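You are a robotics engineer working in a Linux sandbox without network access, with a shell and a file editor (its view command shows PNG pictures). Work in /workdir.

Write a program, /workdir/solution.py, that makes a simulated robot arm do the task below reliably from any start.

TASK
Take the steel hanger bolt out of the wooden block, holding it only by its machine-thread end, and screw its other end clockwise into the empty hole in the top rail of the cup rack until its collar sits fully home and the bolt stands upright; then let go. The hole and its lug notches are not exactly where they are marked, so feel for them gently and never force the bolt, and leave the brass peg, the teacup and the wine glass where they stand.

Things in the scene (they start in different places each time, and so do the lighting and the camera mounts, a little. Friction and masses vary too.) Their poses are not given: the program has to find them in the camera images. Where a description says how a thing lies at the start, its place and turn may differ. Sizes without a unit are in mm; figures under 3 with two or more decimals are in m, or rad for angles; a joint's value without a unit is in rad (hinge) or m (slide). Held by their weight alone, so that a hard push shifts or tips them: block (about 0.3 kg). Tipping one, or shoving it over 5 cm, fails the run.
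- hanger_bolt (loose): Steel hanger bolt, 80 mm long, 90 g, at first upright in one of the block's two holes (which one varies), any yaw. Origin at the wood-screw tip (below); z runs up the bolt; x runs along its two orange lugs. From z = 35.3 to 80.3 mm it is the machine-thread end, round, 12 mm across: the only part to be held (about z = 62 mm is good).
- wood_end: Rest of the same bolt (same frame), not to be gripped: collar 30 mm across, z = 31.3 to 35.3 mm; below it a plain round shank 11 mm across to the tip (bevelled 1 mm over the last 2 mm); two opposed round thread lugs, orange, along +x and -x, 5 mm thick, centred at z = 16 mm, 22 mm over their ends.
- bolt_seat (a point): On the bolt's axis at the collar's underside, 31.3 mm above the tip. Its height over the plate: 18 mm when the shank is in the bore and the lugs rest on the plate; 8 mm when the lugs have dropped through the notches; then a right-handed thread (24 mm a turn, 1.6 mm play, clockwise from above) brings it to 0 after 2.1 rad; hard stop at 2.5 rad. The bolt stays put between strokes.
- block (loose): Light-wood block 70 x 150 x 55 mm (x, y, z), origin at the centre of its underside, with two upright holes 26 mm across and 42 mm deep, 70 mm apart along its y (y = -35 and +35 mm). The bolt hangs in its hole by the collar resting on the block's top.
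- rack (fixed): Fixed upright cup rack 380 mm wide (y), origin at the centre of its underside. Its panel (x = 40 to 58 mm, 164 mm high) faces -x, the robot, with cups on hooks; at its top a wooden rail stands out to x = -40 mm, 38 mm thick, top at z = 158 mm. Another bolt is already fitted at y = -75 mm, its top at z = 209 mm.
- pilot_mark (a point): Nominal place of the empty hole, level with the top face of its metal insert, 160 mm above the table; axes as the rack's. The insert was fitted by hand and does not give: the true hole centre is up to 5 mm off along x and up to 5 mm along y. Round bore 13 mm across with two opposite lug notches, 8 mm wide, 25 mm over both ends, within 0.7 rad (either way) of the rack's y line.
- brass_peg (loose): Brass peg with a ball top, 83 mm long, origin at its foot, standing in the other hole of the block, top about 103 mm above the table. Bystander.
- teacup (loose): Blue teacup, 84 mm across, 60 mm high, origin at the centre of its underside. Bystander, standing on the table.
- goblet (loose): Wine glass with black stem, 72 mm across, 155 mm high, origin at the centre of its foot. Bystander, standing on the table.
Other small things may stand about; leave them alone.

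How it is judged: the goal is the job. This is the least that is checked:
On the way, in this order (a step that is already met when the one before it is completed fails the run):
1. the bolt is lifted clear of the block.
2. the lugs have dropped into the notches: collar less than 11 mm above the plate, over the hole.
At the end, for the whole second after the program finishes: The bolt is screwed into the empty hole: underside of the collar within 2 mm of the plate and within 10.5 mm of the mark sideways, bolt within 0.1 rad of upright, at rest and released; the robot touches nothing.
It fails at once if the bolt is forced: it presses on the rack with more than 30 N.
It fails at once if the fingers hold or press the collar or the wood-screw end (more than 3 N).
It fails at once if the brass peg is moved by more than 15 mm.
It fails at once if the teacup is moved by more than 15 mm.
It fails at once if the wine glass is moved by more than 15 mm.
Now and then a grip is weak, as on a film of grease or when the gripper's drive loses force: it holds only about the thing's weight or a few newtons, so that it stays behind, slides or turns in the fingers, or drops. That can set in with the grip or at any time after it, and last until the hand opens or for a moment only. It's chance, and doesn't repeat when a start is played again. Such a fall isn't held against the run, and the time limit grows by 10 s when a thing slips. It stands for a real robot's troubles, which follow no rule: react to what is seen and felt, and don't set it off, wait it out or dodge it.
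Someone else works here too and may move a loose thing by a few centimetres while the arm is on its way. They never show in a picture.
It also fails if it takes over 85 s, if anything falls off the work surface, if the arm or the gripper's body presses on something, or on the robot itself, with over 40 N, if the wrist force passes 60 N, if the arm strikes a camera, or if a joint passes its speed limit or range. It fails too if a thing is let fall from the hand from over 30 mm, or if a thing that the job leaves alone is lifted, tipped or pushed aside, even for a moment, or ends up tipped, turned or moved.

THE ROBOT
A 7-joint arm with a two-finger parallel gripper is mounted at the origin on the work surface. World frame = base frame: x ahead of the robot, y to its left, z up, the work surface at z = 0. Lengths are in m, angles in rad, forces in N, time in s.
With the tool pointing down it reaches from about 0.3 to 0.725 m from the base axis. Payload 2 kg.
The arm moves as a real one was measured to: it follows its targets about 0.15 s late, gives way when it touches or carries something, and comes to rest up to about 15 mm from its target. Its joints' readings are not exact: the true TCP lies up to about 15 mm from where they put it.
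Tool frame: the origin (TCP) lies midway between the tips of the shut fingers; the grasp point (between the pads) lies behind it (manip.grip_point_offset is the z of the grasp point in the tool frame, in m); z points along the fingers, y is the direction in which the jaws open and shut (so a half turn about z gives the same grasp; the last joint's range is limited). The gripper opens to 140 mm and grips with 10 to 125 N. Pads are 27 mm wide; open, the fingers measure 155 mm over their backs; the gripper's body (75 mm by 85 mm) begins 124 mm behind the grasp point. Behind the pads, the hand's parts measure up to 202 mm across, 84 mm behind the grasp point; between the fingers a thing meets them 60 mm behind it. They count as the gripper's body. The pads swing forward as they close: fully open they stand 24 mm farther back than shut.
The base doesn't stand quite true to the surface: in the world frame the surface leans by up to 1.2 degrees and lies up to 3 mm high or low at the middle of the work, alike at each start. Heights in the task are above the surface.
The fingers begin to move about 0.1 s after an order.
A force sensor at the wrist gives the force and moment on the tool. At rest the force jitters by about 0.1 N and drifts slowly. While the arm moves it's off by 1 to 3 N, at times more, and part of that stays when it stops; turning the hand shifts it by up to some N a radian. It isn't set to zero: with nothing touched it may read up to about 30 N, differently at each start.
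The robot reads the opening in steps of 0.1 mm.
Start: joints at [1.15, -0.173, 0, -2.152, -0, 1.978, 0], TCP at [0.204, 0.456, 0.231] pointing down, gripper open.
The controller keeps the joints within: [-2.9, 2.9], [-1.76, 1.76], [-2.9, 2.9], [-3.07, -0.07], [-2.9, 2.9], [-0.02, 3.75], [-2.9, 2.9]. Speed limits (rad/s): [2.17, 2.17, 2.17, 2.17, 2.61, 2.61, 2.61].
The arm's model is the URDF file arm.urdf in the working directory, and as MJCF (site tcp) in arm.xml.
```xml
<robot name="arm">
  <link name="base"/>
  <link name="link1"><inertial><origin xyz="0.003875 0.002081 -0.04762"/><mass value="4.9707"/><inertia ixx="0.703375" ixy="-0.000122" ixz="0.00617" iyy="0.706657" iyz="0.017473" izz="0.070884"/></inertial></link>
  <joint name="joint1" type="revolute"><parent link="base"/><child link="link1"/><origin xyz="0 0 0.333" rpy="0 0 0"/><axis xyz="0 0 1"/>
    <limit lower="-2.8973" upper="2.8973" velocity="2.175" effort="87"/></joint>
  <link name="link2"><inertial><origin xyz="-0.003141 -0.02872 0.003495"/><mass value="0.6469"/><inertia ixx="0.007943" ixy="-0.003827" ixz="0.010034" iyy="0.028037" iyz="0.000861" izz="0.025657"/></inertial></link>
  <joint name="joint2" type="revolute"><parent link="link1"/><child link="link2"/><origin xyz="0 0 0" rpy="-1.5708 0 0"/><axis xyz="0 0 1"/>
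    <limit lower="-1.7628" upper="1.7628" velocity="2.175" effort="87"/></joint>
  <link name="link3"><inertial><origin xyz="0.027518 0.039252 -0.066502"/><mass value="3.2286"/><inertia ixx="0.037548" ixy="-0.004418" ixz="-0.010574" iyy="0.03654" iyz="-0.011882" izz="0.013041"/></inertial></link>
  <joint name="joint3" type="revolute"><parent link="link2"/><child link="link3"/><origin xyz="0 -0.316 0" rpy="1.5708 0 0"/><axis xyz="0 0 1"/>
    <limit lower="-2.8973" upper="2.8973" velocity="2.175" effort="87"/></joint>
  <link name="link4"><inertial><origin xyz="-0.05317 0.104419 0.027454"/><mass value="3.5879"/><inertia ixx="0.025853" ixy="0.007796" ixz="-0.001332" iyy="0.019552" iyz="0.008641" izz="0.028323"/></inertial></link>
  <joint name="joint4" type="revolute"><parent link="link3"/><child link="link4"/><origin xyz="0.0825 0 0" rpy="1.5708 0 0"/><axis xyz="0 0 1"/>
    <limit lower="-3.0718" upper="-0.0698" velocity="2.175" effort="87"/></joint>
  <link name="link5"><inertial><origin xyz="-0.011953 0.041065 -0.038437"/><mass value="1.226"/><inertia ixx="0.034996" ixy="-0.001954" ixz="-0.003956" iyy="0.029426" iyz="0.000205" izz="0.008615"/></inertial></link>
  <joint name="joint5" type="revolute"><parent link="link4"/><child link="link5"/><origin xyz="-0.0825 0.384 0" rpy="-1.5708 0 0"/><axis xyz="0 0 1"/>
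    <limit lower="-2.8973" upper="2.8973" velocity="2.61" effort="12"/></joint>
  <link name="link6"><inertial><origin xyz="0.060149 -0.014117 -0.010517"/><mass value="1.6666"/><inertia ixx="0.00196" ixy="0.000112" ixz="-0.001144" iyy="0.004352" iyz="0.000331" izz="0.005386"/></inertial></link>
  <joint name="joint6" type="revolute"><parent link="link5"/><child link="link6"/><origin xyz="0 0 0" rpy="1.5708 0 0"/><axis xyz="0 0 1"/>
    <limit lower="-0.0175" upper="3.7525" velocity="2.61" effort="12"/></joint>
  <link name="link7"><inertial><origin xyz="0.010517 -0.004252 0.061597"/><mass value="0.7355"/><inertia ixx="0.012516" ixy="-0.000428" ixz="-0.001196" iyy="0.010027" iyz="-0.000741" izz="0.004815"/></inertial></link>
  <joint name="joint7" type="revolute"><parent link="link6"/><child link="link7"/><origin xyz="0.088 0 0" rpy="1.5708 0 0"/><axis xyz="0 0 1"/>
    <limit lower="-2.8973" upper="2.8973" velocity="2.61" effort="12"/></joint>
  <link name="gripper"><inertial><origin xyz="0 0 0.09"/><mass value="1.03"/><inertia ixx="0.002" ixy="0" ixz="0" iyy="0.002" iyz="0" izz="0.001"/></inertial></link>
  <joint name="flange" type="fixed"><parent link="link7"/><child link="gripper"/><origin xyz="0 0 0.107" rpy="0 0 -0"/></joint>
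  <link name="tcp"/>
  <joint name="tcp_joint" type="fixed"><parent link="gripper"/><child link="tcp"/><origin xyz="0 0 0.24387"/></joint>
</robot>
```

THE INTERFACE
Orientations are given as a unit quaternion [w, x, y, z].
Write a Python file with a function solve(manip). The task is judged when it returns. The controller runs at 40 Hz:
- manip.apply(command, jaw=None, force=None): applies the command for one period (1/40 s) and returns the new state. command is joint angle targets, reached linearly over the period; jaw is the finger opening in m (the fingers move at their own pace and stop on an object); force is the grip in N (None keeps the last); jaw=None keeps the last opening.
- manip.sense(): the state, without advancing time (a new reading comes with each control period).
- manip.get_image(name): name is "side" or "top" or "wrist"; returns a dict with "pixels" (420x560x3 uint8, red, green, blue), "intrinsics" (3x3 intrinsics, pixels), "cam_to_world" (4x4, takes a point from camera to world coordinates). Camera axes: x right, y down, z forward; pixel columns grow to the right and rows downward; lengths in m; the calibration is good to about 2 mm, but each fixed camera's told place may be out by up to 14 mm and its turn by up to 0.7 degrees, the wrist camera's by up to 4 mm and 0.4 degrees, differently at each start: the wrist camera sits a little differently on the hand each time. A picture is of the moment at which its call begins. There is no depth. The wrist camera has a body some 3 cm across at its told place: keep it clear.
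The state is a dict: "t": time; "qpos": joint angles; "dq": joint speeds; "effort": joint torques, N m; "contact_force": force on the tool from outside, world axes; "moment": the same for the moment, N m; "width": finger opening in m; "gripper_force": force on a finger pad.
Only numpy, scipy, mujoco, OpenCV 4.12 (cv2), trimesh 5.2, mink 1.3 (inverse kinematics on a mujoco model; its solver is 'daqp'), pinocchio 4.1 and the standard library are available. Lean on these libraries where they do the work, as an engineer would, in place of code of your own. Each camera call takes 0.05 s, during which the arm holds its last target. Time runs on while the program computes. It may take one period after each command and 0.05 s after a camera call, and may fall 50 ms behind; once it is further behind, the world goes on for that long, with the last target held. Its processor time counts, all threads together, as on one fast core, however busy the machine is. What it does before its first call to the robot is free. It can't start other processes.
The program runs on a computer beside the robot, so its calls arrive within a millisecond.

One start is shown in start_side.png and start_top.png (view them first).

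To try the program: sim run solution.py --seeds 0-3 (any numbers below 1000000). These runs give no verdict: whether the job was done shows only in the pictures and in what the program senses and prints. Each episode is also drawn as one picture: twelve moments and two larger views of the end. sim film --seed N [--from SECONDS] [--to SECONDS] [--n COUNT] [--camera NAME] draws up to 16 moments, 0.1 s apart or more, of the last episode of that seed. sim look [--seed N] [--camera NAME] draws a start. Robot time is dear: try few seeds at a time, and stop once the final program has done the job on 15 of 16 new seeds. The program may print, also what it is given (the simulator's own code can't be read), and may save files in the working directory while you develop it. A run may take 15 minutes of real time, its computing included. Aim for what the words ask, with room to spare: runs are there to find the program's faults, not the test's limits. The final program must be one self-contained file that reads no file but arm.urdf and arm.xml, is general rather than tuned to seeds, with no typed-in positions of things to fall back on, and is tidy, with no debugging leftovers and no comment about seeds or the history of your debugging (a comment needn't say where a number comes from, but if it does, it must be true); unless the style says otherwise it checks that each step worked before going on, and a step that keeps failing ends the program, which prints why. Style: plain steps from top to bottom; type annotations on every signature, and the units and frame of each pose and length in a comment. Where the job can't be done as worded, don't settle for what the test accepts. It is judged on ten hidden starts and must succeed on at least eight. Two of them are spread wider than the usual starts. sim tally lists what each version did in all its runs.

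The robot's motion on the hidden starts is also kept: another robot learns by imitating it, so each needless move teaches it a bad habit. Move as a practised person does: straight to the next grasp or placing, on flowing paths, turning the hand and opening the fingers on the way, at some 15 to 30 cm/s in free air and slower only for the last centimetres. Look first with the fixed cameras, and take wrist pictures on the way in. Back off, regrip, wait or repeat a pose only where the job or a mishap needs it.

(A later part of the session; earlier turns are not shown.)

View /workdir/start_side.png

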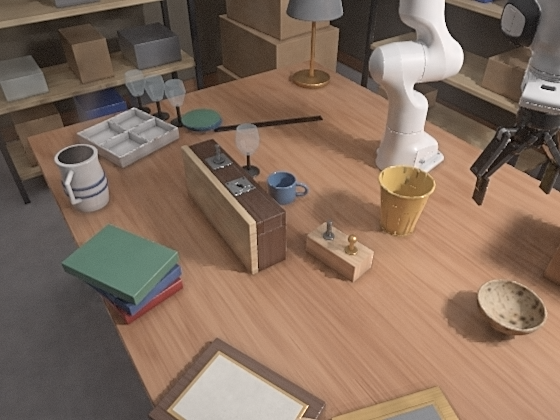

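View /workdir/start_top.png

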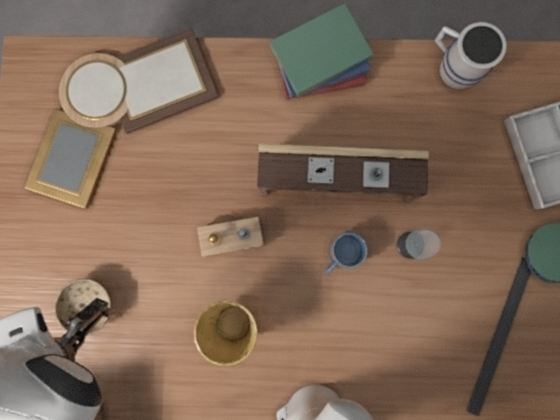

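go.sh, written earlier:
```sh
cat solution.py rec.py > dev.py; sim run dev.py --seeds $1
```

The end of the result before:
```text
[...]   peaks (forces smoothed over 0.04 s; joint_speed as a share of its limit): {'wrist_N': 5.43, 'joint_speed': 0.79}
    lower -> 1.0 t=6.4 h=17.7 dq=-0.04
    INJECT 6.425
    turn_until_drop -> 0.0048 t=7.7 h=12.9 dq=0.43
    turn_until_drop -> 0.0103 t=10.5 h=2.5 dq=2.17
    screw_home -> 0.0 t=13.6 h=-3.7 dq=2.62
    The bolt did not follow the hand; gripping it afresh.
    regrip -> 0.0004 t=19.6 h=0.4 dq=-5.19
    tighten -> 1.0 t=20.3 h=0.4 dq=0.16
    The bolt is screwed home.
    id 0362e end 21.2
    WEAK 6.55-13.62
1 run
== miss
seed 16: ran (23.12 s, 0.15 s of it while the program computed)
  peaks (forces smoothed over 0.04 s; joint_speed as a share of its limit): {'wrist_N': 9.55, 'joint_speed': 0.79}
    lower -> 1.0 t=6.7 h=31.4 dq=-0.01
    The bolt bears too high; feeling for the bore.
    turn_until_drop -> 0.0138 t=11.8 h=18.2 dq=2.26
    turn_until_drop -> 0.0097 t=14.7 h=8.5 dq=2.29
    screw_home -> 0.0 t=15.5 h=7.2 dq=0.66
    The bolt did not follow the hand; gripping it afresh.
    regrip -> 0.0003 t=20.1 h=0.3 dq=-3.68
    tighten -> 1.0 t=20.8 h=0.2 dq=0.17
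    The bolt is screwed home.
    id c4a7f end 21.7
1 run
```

```bash
cd /workdir && awk 'length>101' solution.py; wc -l solution.py; cat solution.py | sed -n 1,430p
```

```bash
cd /workdir && cat solution.py | sed -n 431,900p; cat go.sh; cat rec.py
```

```text
837 solution.py
"""Take the hanger bolt out of its block and screw it into the cup rack.

Lengths are in m, angles in rad, forces in N and times in s. Points are in the world (robot base)
frame unless a comment names another. A hand pose is [x, y, z, yaw, lean_x, lean_y]: the TCP in the
world frame, the heading of the tool's x axis, and a rotation vector that leans the downward hand.
`block` and `plate` are [x, y, z, yaw] in the world frame: the centre of the block's top, and the
centre of the empty hole at the top of its insert. `mount` (4x4) takes a point from the wrist
camera's frame to the tool frame.
"""
from collections import deque
from collections.abc import Callable, Sequence
from dataclasses import dataclass, replace
from typing import Any

import cv2
import mink
import mujoco
import numpy as np
from scipy.spatial.transform import Rotation

Array = np.ndarray

# The things. Heights on the bolt (m) count from its seat, the underside of the collar.
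TIP_BELOW_SEAT = 0.0313
TOP_ABOVE_SEAT = 0.049
COLLAR_THICKNESS, COLLAR_RADIUS, STEM_RADIUS = 0.004, 0.015, 0.006
BLOCK_HALF = (0.035, 0.075)  # m, block frame, taken with +y towards the bolt
BLOCK_HEIGHT = 0.055  # m above the table
BLOCK_HOLE = np.array([0.0, 0.035, 0.0])  # m, block frame, from the centre of its top
RACK_HOLE = np.array([0.0, 0.05, 0.0])  # m, rack frame, from the centre of the rail's top
PLATE_HALF = 0.028  # m, the square insert around the hole
PLATE_HEIGHT = 0.160  # m above the table
SEAT_ON_LUGS, SEAT_IN_NOTCHES = 0.018, 0.008  # m, seat above the plate
THREAD_LEAD = 0.024 / (2 * np.pi)  # m per rad
TURN_TO_HOME, TURN_TO_STOP = 2.1, 2.5  # rad from the notches

# The hand. Held this high, the fingertips stay off the collar even if the bolt slides up in them
# by the whole depth that it is screwed in.
GRIP_HEIGHT = 0.0235  # m, TCP above the seat
JAW_OPEN, JAW_WIDE = 0.045, 0.06  # m
GRIP = 25.0  # N
CARRY_CLEARANCE = 0.03  # m, bolt tip above the plate
TOUCH_FORCE = 2.5  # N
PRESS_DEPTH = 0.007  # m, the soft hand is aimed this far down to lean on the bolt
PRESS_SPEED = 0.03  # m/s, the fastest that it follows the bolt down
EDGE_TORQUE, SNUG_TORQUE, STUCK_TORQUE = 0.03, 0.06, 0.1  # N m, about the bolt's axis
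WRIST_LIMIT, WRIST_WOUND = 2.8, -2.5  # rad, last joint: usable range; start of a screwing stroke

# The arm, as measured: its servo's springs and dampers, joint friction and reading errors.
PERIOD, LEAD = 0.025, 0.1  # s, control period; from a command to its effect
JOINT_SPRING = np.diag([40.0, 30, 50, 25, 35, 25, 10])  # N m/rad
JOINT_DAMPER = np.diag([4.0, 6, 5, 5, 3, 2, 1])  # N m s/rad
FLANGE_SPRING = np.diag([750.0] * 3 + [15.0] * 3)  # N/m, N m/rad
FLANGE_DAMPER = np.diag([37.0] * 3 + [2.0] * 3)  # N s/m, N m s/rad
FRICTION = np.array([0.7, 1.1, 0.55, 0.9, 0.55, 0.8, 0.4])  # N m, the part that is compensated
SAG = np.array([0.0, -1.43, 0.0, 0.92, 0.0, 0.14, 0.03])  # N m
WRIST_DRAG = ([0.3, 1.3], [0.485, 0.42])  # rad/s, N m: the last joint turning clockwise, unloaded
WRIST_INERTIA = 0.029  # kg m^2
READING_ERROR = np.array([0.0, -0.001, 0.001, -0.008, 0.024, 0.003, -0.016])  # rad, true - read
TABLE_LEAN = np.array([-0.005, 0.013, 0.0])  # rad, rotation vector, world frame
UP = Rotation.from_rotvec(TABLE_LEAN).apply([0.0, 0.0, 1.0])  # the table's normal


class StepFailed(Exception):
    """A step kept failing, so the program ends."""


# ---------------------------------------------------------------------------------------- motion

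def level(yaw: float, lean: Array = TABLE_LEAN) -> Array:
    """Axes, in the world frame, of a thing that stands on the table turned by yaw."""
    return (Rotation.from_rotvec(lean) * Rotation.from_rotvec([0.0, 0.0, yaw])).as_matrix()


def tool_axes(pose: Array) -> Array:
    """Tool axes in the world frame for a hand pose."""
    return level(pose[3], TABLE_LEAN + [pose[4], pose[5], 0.0]) @ np.diag([1.0, -1.0, -1.0])


class Arm:
    """Follows a sum of overlapping minimum-jerk strokes, making up for lag and friction."""

    def __init__(self, manip: Any) -> None:
        self.manip = manip
        self.model = mujoco.MjModel.from_xml_path("arm.xml")
        self.data = mujoco.MjData(self.model)
        self.plan = mink.Configuration(self.model)
        self.reach_task = mink.FrameTask("tcp", "site", 1.0, 1.0)
        self.elbow_task = mink.PostureTask(self.model, cost=0.1 * np.eye(7)[2] + 1e-4)
        self.sense()
        self.plan.update(self.joints)
        self.elbow_task.set_target(self.joints)
        self.goal = np.r_[self.tool[:3, 3], np.arctan2(self.tool[1, 0], self.tool[0, 0]), 0.0, 0.0]
        lean = Rotation.from_matrix(self.tool[:3, :3] @ tool_axes(self.goal).T).as_rotvec()
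        self.goal[4:] = lean[:2]
        self.strokes: list[tuple[float, float, Array]] = []  # start, duration, change of pose
        self.trim = SAG.copy()  # N m, integral term
        self.soft = False  # True: no position feedback, so the arm gives way in contact
        self.jaw: float | None = None  # m

    def sense(self) -> None:
        self.state = self.manip.sense()
        self.time = self.state["t"]
        self.joints = self.state["qpos"] + READING_ERROR
        self.data.qpos[:] = self.joints
        mujoco.mj_forward(self.model, self.data)
        self.tool = np.eye(4)  # tool frame to world frame
        self.tool[:3, :3] = self.data.site("tcp").xmat.reshape(3, 3)
        self.tool[:3, 3] = self.data.site("tcp").xpos

    def pose_at(self, time: float) -> Array:
        """The planned hand pose."""
        pose = self.goal.copy()
        for start, duration, change in self.strokes:
            u = min(max((time - start) / duration, 0.0), 1.0)
            pose -= change * (1 - u**3 * (10 - 15 * u + 6 * u * u))
        return pose

    def joints_at(self, time: float) -> Array:
        """The planned joint angles."""
        pose = self.pose_at(time)
        rotation = mink.SO3.from_matrix(tool_axes(pose))
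        self.reach_task.set_target(mink.SE3.from_rotation_and_translation(rotation, pose[:3]))
        for _ in range(2):
            change = mink.solve_ik(self.plan, [self.reach_task, self.elbow_task], 1.0, "daqp",
                                   damping=1e-5, limits=[])
            self.plan.integrate_inplace(change, 1.0)
        return self.plan.q.copy()

    def shift(self, change: Sequence[float], duration: float, delay: float = 0.0) -> None:
        """Add a stroke that changes the leading entries of the hand pose."""
        full = np.r_[change, np.zeros(6 - len(change))]
        self.strokes.append((self.time + LEAD + delay, duration, full))
        self.goal = self.goal + full

    def move(self, goal: Sequence[float], duration: float = 0.0, delay: float = 0.0) -> float:
        """Add a stroke that ends at goal, no faster than is brisk. Returns its duration."""
        change = np.r_[goal, self.goal[len(goal):]] - self.goal
        distance = np.linalg.norm(change[:3])
        swing = np.arctan2(goal[1], goal[0]) - np.arctan2(self.goal[1], self.goal[0])
        turn = max(abs(change[3] - swing), np.linalg.norm(change[4:]) * 1.5)
        duration = max(duration, distance / 0.18, 2.4 * distance**0.5, turn, 1.3 * turn**0.5, 0.25)
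        self.shift(change, duration, delay)
        return duration

    def halt(self, duration: float = 0.08) -> None:
        """Drop the strokes and brake to rest."""
        now = self.time + LEAD
        pose = self.pose_at(now)
        coast = (pose - self.pose_at(now - 1e-3)) / 1e-3 * duration / 1.875
        self.goal, self.strokes = pose + coast, [(now - duration, 2 * duration, 2 * coast)]

    def time_left(self) -> float:
        return max((start + duration for start, duration, _ in self.strokes), default=0) - self.time

    def step(self, ahead: float = 0.0) -> None:
        """Run one control period: offset the target so that the servo gives the torque needed."""
        self.sense()
        self.strokes = [s for s in self.strokes if s[0] + s[1] > self.time]
        lead = LEAD + ahead
        now, soon, before, target, after = (
            self.joints_at(self.time + t) for t in (0, PERIOD, lead - PERIOD, lead, lead + PERIOD))
        speed = (after - before) / (2 * PERIOD)
        inertia = np.zeros(7)
        mujoco.mj_mulM(self.model, self.data, inertia, (after - 2 * target + before) / PERIOD**2)
        jac = np.zeros((6, 7))
        flange = self.data.body("gripper")
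        mujoco.mj_jac(self.model, self.data, jac[:3], jac[3:], flange.xpos, flange.id)
        spring = JOINT_SPRING + jac.T @ FLANGE_SPRING @ jac
        damper = JOINT_DAMPER + jac.T @ FLANGE_DAMPER @ jac
        error = np.zeros(7)
        if not self.soft:
            self.trim += 1.2 * PERIOD * spring @ np.clip(now - self.joints, -0.004, 0.004)
            error = now - self.joints + 0.06 * ((soon - now) / PERIOD - self.state["dq"])
        torque = inertia + damper @ speed + FRICTION * np.tanh((speed + 3 * error) / 0.003)
        command = target + np.linalg.solve(spring, torque + self.trim) + 0.6 * error
        limits = self.model.jnt_range
        command = np.clip(command - READING_ERROR, limits[:, 0] + 0.02, limits[:, 1] - 0.02)
        self.manip.apply(command, jaw=self.jaw, force=GRIP)
        self.sense()

    def wait(self, duration: float) -> None:
        end = self.time + duration
        while self.time < end - 1e-6:
            self.step()

    def finish(self) -> None:
        self.wait(self.time_left())


def wound_yaw(point: Array) -> float:
    """The yaw of the downward hand over point, wound back for the longest clockwise stroke."""
    return float(np.arctan2(point[1], point[0]) - WRIST_WOUND)


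# ---------------------------------------------------------------------------------------- vision

@dataclass
class View:
    pixels: Array  # RGB
    intrinsics: Array
    pose: Array  # camera frame to world frame

    def project(self, points: Array) -> Array:
        """Pixel coordinates of world points."""
        image = (points - self.pose[:3, 3]) @ self.pose[:3, :3] @ self.intrinsics.T
        return image[..., :2] / image[..., 2:]

    def feature(self, weights: Sequence[float]) -> Array:
        """A smoothed mix of the colour channels."""
        mix = self.pixels.astype(np.float32) @ np.float32(weights)
        return cv2.GaussianBlur(mix, (0, 0), 0.6)

    def blueness(self) -> Array:
        """High on steel and low on wood, in light or shade."""
        return np.log((self.feature((0, 0, 1)) + 20) / (self.feature((1, 0, 0)) + 20))


BRIGHTNESS = (0.0033, 0.0033, 0.0033)
TABLE, PALE_WOOD, DARK_WOOD = (150, 112, 88), (200, 170, 130), (100, 75, 68)  # RGB
STEEL, BRASS, INSERT, BLACK = (135, 140, 150), (140, 110, 55), (170, 170, 170), (20, 20, 20)
# Sketches from above: (centre x, centre y, half x, half y or None for a disc, colour),
# in m in the thing's own frame.
BLOCK_SKETCH = [(0, 0, *BLOCK_HALF, PALE_WOOD), (0, 0.035, 0.015, None, STEEL),
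                (0, -0.035, 0.015, None, BRASS)]
RACK_SKETCH = [(0, 0, 0.04, 0.19, DARK_WOOD), (0.049, 0, 0.009, 0.19, PALE_WOOD),
               (0, -0.075, PLATE_HALF, PLATE_HALF, INSERT),
               (0, RACK_HOLE[1], PLATE_HALF, PLATE_HALF, INSERT)]
PLATE_SKETCH = [(0, 0, 0.04, 0.1, DARK_WOOD), (0, 0, PLATE_HALF, PLATE_HALF, INSERT),
                (0, 0, 0.007, None, BLACK)]


def take_view(manip: Any, name: str) -> View:
    """A picture, with the camera's pose as it is told."""
    image = manip.get_image(name)
    return View(image["pixels"], image["intrinsics"], image["cam_to_world"])


def wrist_view(arm: Arm, mount: Array) -> View:
    """A wrist picture taken in passing. The target is held meanwhile, so it is set ahead."""
    arm.step(ahead=PERIOD)
    return replace(take_view(arm.manip, "wrist"), pose=arm.tool @ mount)


def lab(rgb: Array) -> Array:
    """Lab colours, with hue weighted up against light and shade."""
    return cv2.cvtColor(rgb, cv2.COLOR_RGB2LAB).astype(np.float32) * np.float32([1, 2.5, 2.5])


def search(view: View, sketch: list[tuple], windows: Sequence[tuple[float, float]], centre: Array,
           reach: float, yaws: Array, cell: float) -> tuple[Array, float]:
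    """Where a sketch best matches the picture, on the level plane within reach of centre.

    windows: half sizes (m) of the parts of the sketch that are compared, the largest first.
    Returns [x, y, z, yaw] and the mean correlation.
    """
    halves = np.round(np.array(windows) / cell).astype(int)
    (nx, ny), n = halves[0], round(reach / cell)
    x, y = np.meshgrid(np.arange(-nx, nx + 1) * cell, np.arange(-ny, ny + 1) * cell)
    drawing = np.full((*x.shape, 3), TABLE, np.uint8)
    for cx, cy, a, b, colour in sketch:
        inside = np.hypot(x - cx, y - cy) < a if b is None else (abs(x - cx) < a) & (abs(y - cy) < b)
        drawing[inside] = colour
    drawing = cv2.GaussianBlur(lab(drawing), (0, 0), 0.7)
    colours = cv2.GaussianBlur(lab(view.pixels), (0, 0), 1.0)
    to_pixels = view.intrinsics @ np.linalg.inv(view.pose)[:3]
    best, best_score = np.zeros(4), -1.0
    for yaw in yaws:
        axes = level(yaw)[:, :2] * cell
        plane = np.vstack([np.c_[axes, centre - axes @ [n + nx, n + ny]], [0, 0, 1]])
        plan = cv2.warpPerspective(colours, to_pixels @ plane, (2 * (n + nx) + 1, 2 * (n + ny) + 1),
                                   flags=cv2.INTER_LINEAR | cv2.WARP_INVERSE_MAP)
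        scores = 0.0
        for dx, dy in halves[0] - halves:
            inner = np.s_[dy:-dy or None, dx:-dx or None]
            scores += cv2.matchTemplate(plan[inner], drawing[inner], cv2.TM_CCOEFF_NORMED)
        _, score, _, at = cv2.minMaxLoc(scores / len(halves))
        if score > best_score:
            best, best_score = np.r_[centre + axes @ (np.array(at) - n), yaw], score
    return best, best_score


def polyline(corners: Sequence[Sequence[float]]) -> Array:
    """An outline: N x 2 x 3, each sample a point and a second one a little farther along."""
    sides = []
    for a, b in zip(np.array(corners[:-1]), np.array(corners[1:])):
        length = np.linalg.norm(b - a)
        along = np.linspace(0.0015, length - 0.0015, int(length / 0.002))
        sides.append(a + (along[:, None, None] + [[0], [1e-3]]) * (b - a) / length)
    return np.concatenate(sides)


def rectangle(x: float, y: float) -> Array:
    """An anticlockwise outline with half sizes x and y (m), in its own frame."""
    return polyline([(x, y, 0), (-x, y, 0), (-x, -y, 0), (x, -y, 0), (x, y, 0)])


def arc(radius: float, z: float, start: float, stop: float) -> Array:
    """An anticlockwise outline about the z axis of its own frame; radius and z in m."""
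    angles = np.arange(start, stop, 0.001 / radius)[:, None] + [0, 1e-3]
    return np.stack([radius * np.cos(angles), radius * np.sin(angles), np.full_like(angles, z)], -1)


def fit_edges(feature: Array, outline: Callable[[Array], Array], guess: Sequence[float],
              spread: Sequence[float], reaches: Sequence[int]) -> tuple[Array, float]:
    """Fit the parameters of an outline (in pixels) on whose left the feature is higher.

    spread: how far each parameter may lie from its guess; reaches: pixels searched in each round.
    Returns the parameters and the share of the outline that was found.
    """
    params, spread = np.array(guess, float), np.array(spread)
    for reach in reaches:
        points, onward = outline(params).transpose(1, 0, 2)
        left = (onward - points)[:, ::-1] * [1, -1]
        left /= np.linalg.norm(left, axis=1, keepdims=True)
        steps = np.arange(-reach - 1, reach + 1.1, 0.5)
        grid = np.float32(points[:, None] + steps[:, None] * left[:, None])
        profile = cv2.remap(feature, grid, None, cv2.INTER_LINEAR, borderMode=cv2.BORDER_REPLICATE)
        rise, places = profile[:, 3:] - profile[:, :-3], (steps[3:] + steps[:-3]) / 2
        peak = 1 + np.argmax((rise * np.exp(-0.5 * (places / reach) ** 2))[:, 1:-1], axis=1)
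        a, b, c = (rise[np.arange(len(peak)), peak + k] for k in (-1, 0, 1))
        curvature = np.minimum(a - 2 * b + c, -1e-6)
        offset = places[peak] + 0.5 * np.clip((a - c) / (2 * curvature), -1, 1)
        seen = b > 0.04
        slope = np.stack([((outline(params + 1e-3 * d)[:, 0] - points) * left).sum(1) * 1e3
                          for d in np.diag(spread)], axis=1)
        change = np.zeros(len(params))
        for scale in np.maximum(reach / np.array([1, 2, 4, 6]), 0.5):
            weight = 4 * seen / (1 + ((offset - slope @ change) / scale) ** 2) ** 2
            change = np.linalg.solve(slope.T @ (weight[:, None] * slope) + np.eye(len(params)),
                                     slope.T @ (weight * offset) - (params - guess) / spread)
        params += change * spread
    return params, float(np.mean(seen & (abs(offset - slope @ change) < 1)))


def calibrate_wrist_camera(arm: Arm) -> Array:
    """The camera's pose in the tool frame, from the outline of the fully open pads."""
    arm.sense()
    view = take_view(arm.manip, "wrist")
    readings = mink.Configuration(arm.model, arm.state["qpos"])
    told = readings.get_transform_frame_to_world("tcp", "site").inverse().as_matrix() @ view.pose
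    x, inner, outer, tip, heel = 0.01275, 0.07, 0.0764, -0.027, -0.057  # m, tool frame
    pad = polyline([(x, inner, heel), (x, inner, tip), (-x, inner, tip), (-x, outer, tip),
                    (-x, outer, heel)])
    pads = np.concatenate([pad, (pad * [1, -1, 1])[:, ::-1]])

    def mount(error: Array) -> Array:
        pose = told.copy()
        pose[:3, 3] += error[:3]
        pose[:3, :3] = Rotation.from_rotvec(error[3:]).as_matrix() @ told[:3, :3]
        return pose

    error, found = fit_edges(-view.feature(BRIGHTNESS),
                             lambda e: replace(view, pose=mount(e)).project(pads),
                             np.zeros(6), [0.003] * 3 + [0.002] * 3, (12, 6, 3, 2))
    if found < 0.5:
        raise StepFailed("the finger pads are not where the wrist camera should see them")
    return mount(error)


def survey(view: View) -> tuple[Array, Array]:
    """[x, y, z, yaw] of the block's top and of the empty hole, roughly, from the top camera."""
    axis = view.pose[:3, 2]

    def middle(height: float) -> Array:
        return view.pose[:3, 3] + axis * (height - view.pose[2, 3]) / axis[2]

    block, block_score = search(view, BLOCK_SKETCH, [(0.05, 0.09), (0.025, 0.065)],
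                                middle(BLOCK_HEIGHT), 0.45, np.arange(24) * np.pi / 12, 0.007)
    rack, rack_score = search(view, RACK_SKETCH, [(0.07, 0.21), (0.04, 0.13)],
                              middle(PLATE_HEIGHT), 0.4, np.arange(-0.96, 1, 0.12), 0.009)
    if block_score < 0.4 or rack_score < 0.4:
        raise StepFailed("the top camera does not show both the block and the rack")
    return block, rack + np.r_[level(rack[3]) @ RACK_HOLE, 0]


def finger_mask(view: View, tool: Array) -> Array:
    """Where the fingers, opened to JAW_OPEN, cover the wrist picture."""
    finger = np.array([(-0.014, 0.021, -0.003), (-0.014, 0.031, -0.003), (-0.016, 0.036, -0.06),
                       (-0.014, 0.06, -0.065), (-0.014, 0.065, -0.14), (0.016, 0.008, -0.12),
                       (0.014, 0.021, -0.003)])  # tool frame
    mask = np.zeros(view.pixels.shape[:2], np.uint8)
    for side in (1, -1):
        corners = view.project(finger * [1, side, 1] @ tool[:3, :3].T + tool[:3, 3])
        cv2.fillConvexPoly(mask, cv2.convexHull(np.int32(corners)), 1)
    return mask


def see_block(view: View, tool: Array, guess: Array) -> Array | None:
    """[x, y, z, yaw] of the block's top, which may have been moved since it was last seen."""
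    fingers, shade = finger_mask(view, tool), view.feature(BRIGHTNESS)
    edges = rectangle(*BLOCK_HALF)

    def fit(start: Array) -> tuple[Array, float]:
        pixels = np.float32(view.project(edges[:, :1] @ level(start[3]).T + start[:3]))
        hidden = cv2.remap(fingers, pixels, None, cv2.INTER_NEAREST, borderValue=1)
        shown = edges[hidden[:, 0] == 0]
        if len(shown) < 0.35 * len(edges):
            return start, 0.0
        pose, share = fit_edges(shade, lambda p: view.project(shown @ level(p[3]).T + p[:3]), start,
                                [0.01, 0.01, 0.003, 0.1], (8, 4, 2, 2))
        return pose, share if abs(pose[2] - guess[2]) < 0.012 else 0.0

    block, found = fit(guess)
    if found < 0.85:
        colour = np.median(view.pixels[::10, ::10], axis=(0, 1)).astype(np.uint8)
        plain = replace(view, pixels=np.where(fingers[..., None], colour, view.pixels))
        rough, _ = search(plain, BLOCK_SKETCH, [(0.05, 0.09), (0.025, 0.065)], guess[:3], 0.08,
                          guess[3] + np.arange(-5, 6) * 0.1, 0.004)
        fits = [(block, found)] + [fit(rough + [0, 0, 0, turn]) for turn in (0, -0.09, 0.09)]
        block, found = max(fits, key=lambda pair: pair[1])
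    return block if found > 0.7 else None


def see_standing_bolt(view: View, guess: Array) -> Array | None:
    """The seat of the upright bolt, at the height of guess and within some mm of it."""
    to_camera = view.pose[:3, 3] - guess
    axes = level(np.arctan2(to_camera[1], to_camera[0]))
    outline = np.concatenate([arc(COLLAR_RADIUS, 0, -1.3, 1.3),
                              arc(COLLAR_RADIUS, COLLAR_THICKNESS, 1.5, 2.4),
                              arc(COLLAR_RADIUS, COLLAR_THICKNESS, -2.4, -1.5),
                              arc(STEM_RADIUS, TOP_ABOVE_SEAT, 1.9, 4.4)])  # bolt frame, from seat
    outward = outline * [1, 1, 0] / np.linalg.norm(outline[..., :2], axis=-1, keepdims=True)
    blueness = view.blueness()
    (x, y, _), found = fit_edges(
        blueness, lambda p: view.project((outline + p[2] * outward + [*p[:2], 0]) @ axes.T + guess),
        [0, 0, 0], [0.003, 0.003, 0.0005], (8, 4, 2))
    seat = guess + axes @ [x, y, 0]
    probes = view.project(seat + [(0, 0, TOP_ABOVE_SEAT), (0, 0.024, 0), (0, -0.024, 0)] @ axes.T)
    top, *wood = (cv2.getRectSubPix(blueness, (3, 3), tuple(at)).mean() for at in probes)
```

```text
    return seat if found > 0.5 and top - min(wood) > 0.15 else None


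def see_plate(view: View, guess: Array, wide: bool) -> Array | None:
    """[x, y, z, yaw] of the empty hole, midway between the four screw heads of its insert."""
    rough = guess
    if wide:
        rough, _ = search(view, PLATE_SKETCH, [(0.04, 0.045)], guess[:3], 0.06,
                          guess[3] + np.array([-0.08, 0, 0.08]), 0.002)
    head = arc(0.00265, 0, 0, 2 * np.pi)[:, ::-1]  # m, insert frame; reversed, as they are dark
    heads = np.concatenate([head + [x, y, 0] for x in (-0.022, 0.022) for y in (-0.022, 0.022)])
    plate, found = fit_edges(view.feature(BRIGHTNESS),
                             lambda p: view.project(heads @ level(p[3]).T + p[:3]),
                             rough, [0.004, 0.004, 0.001, 0.1], (4, 3, 2, 2))
    return plate if found > 0.6 else None


def see_bolt_top(views: Sequence[View], plate: Array) -> Array:
    """The centre of the top face of the bolt that leans in the hole, relative to the hole.

    Of a grid of places, the one where all views show a smooth disc at the end of a rough stem.
    """
    clues = []
    for view in views:
        seen = see_plate(view, plate, wide=False)
        shade = view.feature(BRIGHTNESS)
        detail = np.minimum(abs(cv2.Laplacian(shade, cv2.CV_32F)), 0.1)
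        roughness = cv2.GaussianBlur(detail, (0, 0), 1)
        clues.append((view, (plate if seen is None else seen)[:3], shade, roughness))
    angles = np.arange(16) * np.pi / 8
    circle = np.c_[np.cos(angles), np.sin(angles)]
    rings = np.concatenate([0.003 * circle, 0.005 * circle, 0.007 * circle])  # m, about the top
    top = np.array([0, 0, TOP_ABOVE_SEAT + 0.008])
    for step, across, along in ((0.002, 11, 6), (0.0005, 4, 10)):
        grid = np.mgrid[-across:across + 1, -across:across + 1, -along:along + 1].reshape(3, -1).T
        tops = top + step * grid
        slopes = tops / tops[:, 2:]
        face = tops[:, None] + np.pad(rings, ((0, 0), (0, 1)))
        face[..., 2] -= slopes[:, :2] @ rings.T
        stem = tops[:, None] - slopes[:, None] * np.linspace(0.022, 0.042, 6)[:, None]
        score = np.zeros(len(tops))
        for view, hole, shade, roughness in clues:
            pixels = np.float32(view.project(hole + np.hstack([face, stem])))
            shades = cv2.remap(shade, pixels[:, :len(rings)], None, cv2.INTER_LINEAR)
            inner, rim, outer = np.split(shades, 3, axis=1)
            rough = cv2.remap(roughness, pixels, None, cv2.INTER_LINEAR)
            score += (np.sqrt(abs(outer - rim)) - np.sqrt(abs(rim - inner))).mean(1)
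            score += 3 * (rough[:, len(rings):].mean(1) - rough[:, :len(circle)].mean(1))
        top = tops[np.argmax(score)]
    return top


# ------------------------------------------------------------------------------ fetching the bolt

def holding(arm: Arm) -> bool:
    """Do the fingers stand about as far apart as the stem is thick?"""
    return 0.005 < arm.state["width"] < 0.016


def close_hand(arm: Arm) -> bool:
    """Shut the fingers. True if they have the stem, and firmly."""
    arm.jaw = 0.0
    for _ in range(round(0.7 / PERIOD)):
        arm.step()
        if holding(arm) and arm.state["gripper_force"] > 0.7 * GRIP:
            return True
    return False


def rack_distance(points: Array, plate: Array) -> float:
    """The least level distance from points to the rack's footprint."""
    local = (points - plate[:3]) @ level(plate[3]) + RACK_HOLE
    outside = np.maximum(abs(local[:, :2] - [0.009, 0]) - [0.049, 0.19], 0)  # m, rack frame
    return np.linalg.norm(outside, axis=1).min()


def grasp_yaw(seat: Array, block: Array, plate: Array) -> float:
    """Jaws across the block, away from the peg, unless the knuckles would come near the rack."""
    across = (block[3] + np.pi / 2) % np.pi
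    knuckles = np.array([[x, y, 0] for x in (-0.02, 0.02) for y in (-0.065, 0.065)])  # tool frame
    yaws = [across + turn for turn in sorted(np.arange(-7, 8) * 0.2, key=abs)]
    yaws = [yaw for yaw in yaws if abs(yaw - np.arctan2(seat[1], seat[0])) < WRIST_LIMIT]
    room = [min(rack_distance(seat + knuckles @ level(yaw).T, plate), 0.025) for yaw in yaws]
    return yaws[np.argmax(room)]


def reach_bolt(arm: Arm, mount: Array, block: Array, plate: Array) -> tuple[Array, Array | None]:
    """Bring the open fingers around the bolt in the block, steering by wrist pictures on the way.

    Returns the block's pose and the bolt's seat, or None for it if the bolt is not in the block.
    """
    seat = block[:3] + level(block[3]) @ BLOCK_HOLE
    arm.jaw = JAW_OPEN
    height = hover = TOP_ABOVE_SEAT + 0.025  # m, TCP above the seat
    duration = arm.move([*seat[:2], arm.goal[2], grasp_yaw(seat, block, plate), 0, 0])
    arm.move(seat + UP * hover, delay=max(0.0, duration - 0.8))
    arm.wait(duration - 0.75)
    blind = 0
    for _ in range(30):
        view = wrist_view(arm, mount)
        low = arm.tool[2, 3] < seat[2] + hover - 0.01  # from here on the fingers hide the block
        bolt = see_standing_bolt(view, seat) if low else None
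        if bolt is None and (seen := see_block(view, arm.tool, block)) is not None:
            block, seat = seen, seen[:3] + level(seen[3]) @ BLOCK_HOLE
            bolt = see_standing_bolt(view, seat)
        blind = blind + 1 if bolt is None else 0
        if blind > 4:
            return block, None
        seat = seat if bolt is None else bolt
        miss = np.linalg.norm((seat + UP * height - arm.goal[:3])[:2])
        gap = seat + UP * GRIP_HEIGHT - arm.tool[:3, 3]
        if height == GRIP_HEIGHT and (miss > 0.008 or blind > 1):
            # The bolt has been moved: get above it before going sideways.
            arm.halt()
            arm.move([*arm.goal[:2], seat[2] + hover])
            arm.finish()
            height = hover
        elif bolt is not None and np.linalg.norm(gap[:2]) < 0.0015 and abs(gap[2]) < 0.008:
            # It is between the pads.
            arm.move(seat + UP * GRIP_HEIGHT)
            return block, seat
        elif bolt is not None and height == hover and miss < 0.008 and arm.time_left() < 0.55:
            # The hand is on course: go on down without stopping above the bolt.
            arm.move(seat + UP * hover, 0.3)
            arm.move(seat + UP * GRIP_HEIGHT, 0.7)
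            height = GRIP_HEIGHT
        else:
            yaw = grasp_yaw(seat, block, plate) if miss > 0.015 else arm.goal[3]
            arm.move([*(seat + UP * height), yaw], 0.3)
        arm.wait(0.175)
    raise StepFailed("could not centre the hand on the bolt")


def carry(arm: Arm, mount: Array, plate: Array, held: Array) -> Array | None:
    """Lift the bolt and bring it over the hole. held: its seat in the tool frame.

    Returns the hole's pose as the wrist camera sees it, or None if the bolt was lost on the way.
    """
    yaw = wound_yaw(plate)

    def over_hole() -> Array:
        axes = tool_axes(np.array([0, 0, 0, yaw, 0, 0]))
        return plate[:3] + UP * (TIP_BELOW_SEAT + CARRY_CLEARANCE) - axes @ held

    def kept_for(duration: float) -> bool:
        end = arm.time + duration
        while arm.time < end and holding(arm):
            arm.step()
        return holding(arm)

    arm.move(arm.goal[:3] + UP * (over_hole()[2] - arm.goal[2]), 1.1)
    if not kept_for(0.55) or not kept_for(arm.move([*over_hole(), yaw]) - 0.65):
        return None
    arrival, sightings = arm.time + arm.time_left(), 0
    for _ in range(10):
        seen = see_plate(wrist_view(arm, mount), plate, wide=sightings == 0)
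        if seen is not None:
            plate, sightings = seen, sightings + 1
            arm.move(over_hole(), 0.35)
            if sightings > 1 and arm.time > arrival - 0.35:
                return plate
        if not kept_for(0.125):
            return None
    raise StepFailed("the wrist camera does not find the empty hole")


# ------------------------------------------------------------------------------------- screwing in

class Screwing:
    """The steps at the hole. Heights are the seat's above the plate, if the bolt has not slipped."""

    def __init__(self, arm: Arm, plate: Array, held: Array) -> None:
        self.arm = arm
        self.plate = plate  # [x, y, z, yaw] of the hole
        self.held = held  # the seat in the tool frame
        self.loads = deque([0.0] * 4, maxlen=4)  # N m, the latest torques against turning clockwise
        self.twist = 0.0  # N m, anticlockwise, that the first touch put on the bolt

    def height(self) -> float:
        return UP @ ((self.arm.tool @ np.r_[self.held, 1])[:3] - self.plate[:3])

    def press(self, rate: float = 0.0) -> None:
        """One period of leaning on the bolt with some 5 N while turning clockwise at rate (rad/s).

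        The hand follows it down, but is never aimed below the highest that the collar can be.
        """
        arm = self.arm
        lowest = UP @ self.plate[:3] + SEAT_ON_LUGS + COLLAR_THICKNESS
        sink = UP @ arm.goal[:3] - max(UP @ arm.tool[:3, 3] - PRESS_DEPTH, lowest)
        arm.shift([*(-UP * np.clip(sink, 0, PRESS_SPEED * PERIOD)), -rate * PERIOD], 0.2)
        speed = arm.state["dq"][6]
        arm.step()
        inertia = WRIST_INERTIA * (arm.state["dq"][6] - speed) / PERIOD
        self.loads.append(arm.state["effort"][6] - np.interp(speed, *WRIST_DRAG) - inertia)

    def resisted(self, torque: float) -> bool:
        """Does the bolt hold against turning with more than torque (N m)?"""
        return np.mean(self.loads) > torque and min(self.loads) > 0.7 * torque

    def can_turn(self) -> bool:
        return self.arm.joints[6] < WRIST_LIMIT - 0.1 and holding(self.arm)

    def settle(self) -> float:
        """Press without turning until the bolt has stopped sinking. Returns its height."""
        heights = [self.height()]
        while len(heights) < 7 or heights[-7] - heights[-1] > 0.0004:
            self.press()
            heights.append(self.height())
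        return heights[-1]

    def ease_back(self) -> None:
        """Turn back off the far edge of the notches, until the lugs sink into them."""
        arm = self.arm
        arm.halt()
        top, end = self.height(), max(arm.joints[6] - 0.3, 0.08 - WRIST_LIMIT)
        for _ in range(round(1 / PERIOD)):
            if arm.joints[6] < end or self.height() < top - 0.003:
                break
            self.press(-0.5)
        self.settle()

    def lower(self, mount: Array) -> bool:
        """Lower the bolt into the bore, with a last look on the way. True if it came to bear."""
        arm = self.arm
        loads = []  # upward force (N) and moment about the vertical (N m)
        looked = bears = False
        while self.height() > SEAT_IN_NOTCHES - 0.002 and holding(arm):
            clearance = self.height() - TIP_BELOW_SEAT
            if not looked and clearance < 0.022:
                looked, seen = True, see_plate(wrist_view(arm, mount), self.plate, wide=False)
                if seen is not None:
                    self.plate = seen
            aim = self.plate[:3] - arm.goal[:3] - tool_axes(arm.goal) @ self.held
            speed = 0.07 if clearance > 0.02 else 0.028  # m/s
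            arm.shift(0.5 * (aim - UP * (UP @ aim)) - UP * speed * PERIOD, 0.2)
            arm.step()
            loads.append((arm.state["contact_force"][2], arm.state["moment"][2]))
            felt = loads[-2:] - np.median(loads[-30:], axis=0)
            if len(loads) > 10 and felt[:, 0].min() > TOUCH_FORCE:
                bears, self.twist = True, felt[:, 1].mean()
                break
        arm.halt()
        arm.soft = True
        return bears

    def turn_until_drop(self, circle: bool) -> float:
        """Turn until the bolt sinks, circling if it may be beside the bore. Returns how far."""
        arm = self.arm
        start, began, eased, offset = arm.joints[6], arm.time, 0, np.zeros(2)
        heights = deque([self.height()], maxlen=round(1 / PERIOD))
        while (sunk := max(heights) - heights[-1]) < 0.004:
            if arm.joints[6] > start + np.pi + 0.5 or eased > 2 or not self.can_turn():
                break
            if circle and sunk < 0.001:
                t = arm.time - began
                spiral = min(0.002 * t, 0.008) * np.array([np.cos(5 * t), np.sin(5 * t)])
                arm.shift(spiral - offset, 0.15)
                offset = spiral
            self.press(0.3 if sunk > 0.0006 else 0.5 if circle else 0.9)
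            if self.resisted(STUCK_TORQUE):
                self.ease_back()
                eased += 1
            heights.append(self.height())
        arm.shift(-offset, 0.3)
        return max(heights) - self.settle()

    def find_notches(self) -> bool:
        """Get the lugs through the notches. True if the bolt fell as far as they are deep."""
        if self.height() > SEAT_ON_LUGS + 0.009:
            print("The bolt bears too high; feeling for the bore.")
            drop = self.turn_until_drop(circle=True)
            if drop < 0.004:
                raise StepFailed("the bolt does not go into the hole")
            if drop < 0.011:
                return drop > 0.0065  # it had slid down in the fingers and was in the bore already
        if self.twist > EDGE_TORQUE:
            self.ease_back()
        elif self.height() < SEAT_ON_LUGS - 0.002:
            self.settle()  # the lugs may be partly in the notches already
        for _ in range(2):  # a short drop is the bolt sliding in the fingers
            if self.height() < SEAT_IN_NOTCHES + 0.003:
                return True
            drop = self.turn_until_drop(circle=False)
            if not 0.004 < drop < 0.0065:
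                return 0.0065 <= drop < 0.0125
        return False

    def screw_home(self) -> bool:
        """Turn from the notches until snug. True if the bolt followed the thread all the way."""
        top, start, turned = self.height(), self.arm.joints[6], 0.0
        while turned < TURN_TO_STOP + 0.4 and self.can_turn():
            self.press(np.interp(turned, [0, 0.05, 1.8, 2.2], [0.8, 1.3, 1.3, 0.35]))
            turned = self.arm.joints[6] - start
            if abs(top - self.height() - min(turned * THREAD_LEAD, SEAT_IN_NOTCHES)) > 0.0035:
                break
            if self.resisted(SNUG_TORQUE if turned > TURN_TO_HOME else 1.5 * STUCK_TORQUE):
                return turned > TURN_TO_HOME
        return False

    def tighten(self) -> bool:
        """Turn a bolt that is nearly home until it is snug."""
        end = self.arm.joints[6] + 1.8
        while self.arm.joints[6] < end and self.can_turn():
            self.press(0.35)
            if self.resisted(STUCK_TORQUE):
                return True
        return False

    def regrip(self, mount: Array) -> float:
        """Let go, look at the bolt, and close the jaws along its lean, which stands it upright.

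        Returns the seat's height above the plate.
        """
        arm, hole = self.arm, self.plate[:3]
        arm.halt()
        arm.jaw = JAW_WIDE
        arm.move(arm.tool[:3, 3])
        arm.wait(0.3)
        arm.soft = False
        sweep = 1.8 if arm.joints[6] > WRIST_WOUND + 1.6 else -1.8
        duration = arm.move([*(hole + UP * (SEAT_ON_LUGS + GRIP_HEIGHT)), arm.goal[3] + sweep])
        views = []
        for share in (0.15, 0.2, 0.15, 0.15, 0.2):
            arm.wait(share * duration)
            views.append(wrist_view(arm, mount))
        top = see_bolt_top(views, self.plate)
        height = np.linalg.norm(top) - TOP_ABOVE_SEAT
        yaw = wound_yaw(hole)
        if np.linalg.norm(top[:2]) > 0.002:
            yaw -= (yaw - np.arctan2(top[1], top[0]) + np.pi / 2) % np.pi
        arm.move([*(hole + UP * (max(height, 0) + GRIP_HEIGHT)), yaw])
        arm.finish()
        close_hand(arm)
        if not holding(arm):
            raise StepFailed("the bolt is no longer standing in the hole")
        self.held, self.twist = np.array([0, 0, GRIP_HEIGHT]), 0.0
        arm.soft = True
        return self.settle()

    def let_go(self) -> None:
        """Open the fingers and rise clear of the bolt."""
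        arm = self.arm
        arm.halt()
        arm.jaw = JAW_OPEN
        arm.wait(0.1)
        arm.move(arm.tool[:3, 3] + UP * 0.06, 0.7)
        arm.wait(0.2)
        arm.soft = False
        arm.finish()


# ---------------------------------------------------------------------------------------- the job

def do_job(manip: Any) -> None:
    # 1. Calibrate the wrist camera and find the block and the rack from above.
    arm = Arm(manip)
    mount = calibrate_wrist_camera(arm)
    block, plate = survey(take_view(manip, "top"))
    arm.sense()

    # 2. Take the bolt out of the block and carry it over the hole; try again if it stays behind.
    for _ in range(4):
        block, seat = reach_bolt(arm, mount, block, plate)
        if seat is None:
            raise StepFailed("the bolt is not standing in the block")
        if close_hand(arm):
            held = np.linalg.solve(arm.tool, np.r_[seat, 1])[:3] * [1, 0, 1]  # seat, tool frame
            plate[2] += UP @ (block[:3] - plate[:3]) + PLATE_HEIGHT - BLOCK_HEIGHT
            hole = carry(arm, mount, plate, held)
            if hole is not None:
                break
        print("The fingers did not keep hold of the bolt.")
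        arm.halt(0.25)
        arm.jaw = JAW_OPEN
        arm.wait(0.3)
        if np.linalg.norm((arm.tool[:3, 3] - seat)[:2]) > 0.08:
            raise StepFailed("the bolt fell on the way, and a lying bolt cannot be fetched")
    else:
        raise StepFailed("could not keep hold of the bolt")

    # 3. Lower it into the bore, drop the lugs through the notches and screw it home.
    screwing = Screwing(arm, hole, held)
    home = screwing.lower(mount) and screwing.find_notches() and screwing.screw_home()

    # 4. If it did not follow the hand, grip it afresh and go on from where it stands.
    for _ in range(4):
        if home:
            break
        print("The bolt did not follow the hand; gripping it afresh.")
        if screwing.regrip(mount) < SEAT_IN_NOTCHES / 2:
            home = screwing.tighten()
        else:
            home = screwing.find_notches() and screwing.screw_home()

    # 5. Let go.
    screwing.let_go()
    if not home:
        raise StepFailed("the bolt never came snug")


def solve(manip: Any) -> None:
    cv2.setNumThreads(1)
    try:
        do_job(manip)
        print("The bolt is screwed home.")
    except StepFailed as reason:
        print(f"Stopped: {reason}.")
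cat solution.py rec.py > dev.py; sim run dev.py --seeds $1

import pickle, hashlib
np.set_printoptions(precision=4, suppress=True, linewidth=200)
_solve = solve
class _Rec:
    def __init__(s, m): s.m=m; s.log=[]; s.ims=[]; s.grip_point_offset=m.grip_point_offset
    def sense(s): return s.m.sense()
    def apply(s, c, jaw=None, force=None):
        st=s.m.apply(c, jaw=jaw, force=force); a=_arms[-1]; s.log.append((a.pose_at(st['t']), np.array(c), st)); return st
    def get_image(s, n):
        st=s.m.sense(); im=s.m.get_image(n); s.ims.append((n, st, im)); return im
_arms=[]; _init=Arm.__init__
def _i(self, manip): _arms.append(self); _init(self, manip)
Arm.__init__=_i
def solve(manip):
    r=_Rec(manip)
    try: _solve(r)
    finally:
        t=manip.sense()['t']; r.get_image('wrist'); r.get_image('side')
        h=hashlib.md5([i for i in r.ims if i[0]=='top'][0][2]['pixels'].tobytes()).hexdigest()[:5]
        pickle.dump((r.log, r.ims), open(f'data/run_{h}.pkl','wb')); print('id', h, 'end %.1f'%t)
def _spy(name):
    f=getattr(Screwing,name)
    def g(self,*a,**k):
        q=self.arm.joints[6]; r=f(self,*a,**k); print('%s -> %s t=%.1f h=%.1f dq=%.2f'%(name,r if r is None else round(float(r),4),self.arm.time,self.height()*1e3,self.arm.joints[6]-q)); return r
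    setattr(Screwing,name,g)
for _n in ('lower','turn_until_drop','ease_back','screw_home','tighten','regrip'): _spy(_n)
_s2=solve
def solve(manip):
    try: _s2(manip)
    finally:
        log=_arms[-1].manip; log=getattr(log,'log',None) or log.m.log
        w=[l[2]['t'] for p,l,n in zip(log,log[1:],log[3:]) if .005<l[2]['width']<.0125 and .005<n[2]['width']<.0125 and .005<p[2]['width']<.0125 and l[2]['gripper_force']<15]
        if w: print('WEAK %.2f-%.2f'%(w[0],w[-1]))
```

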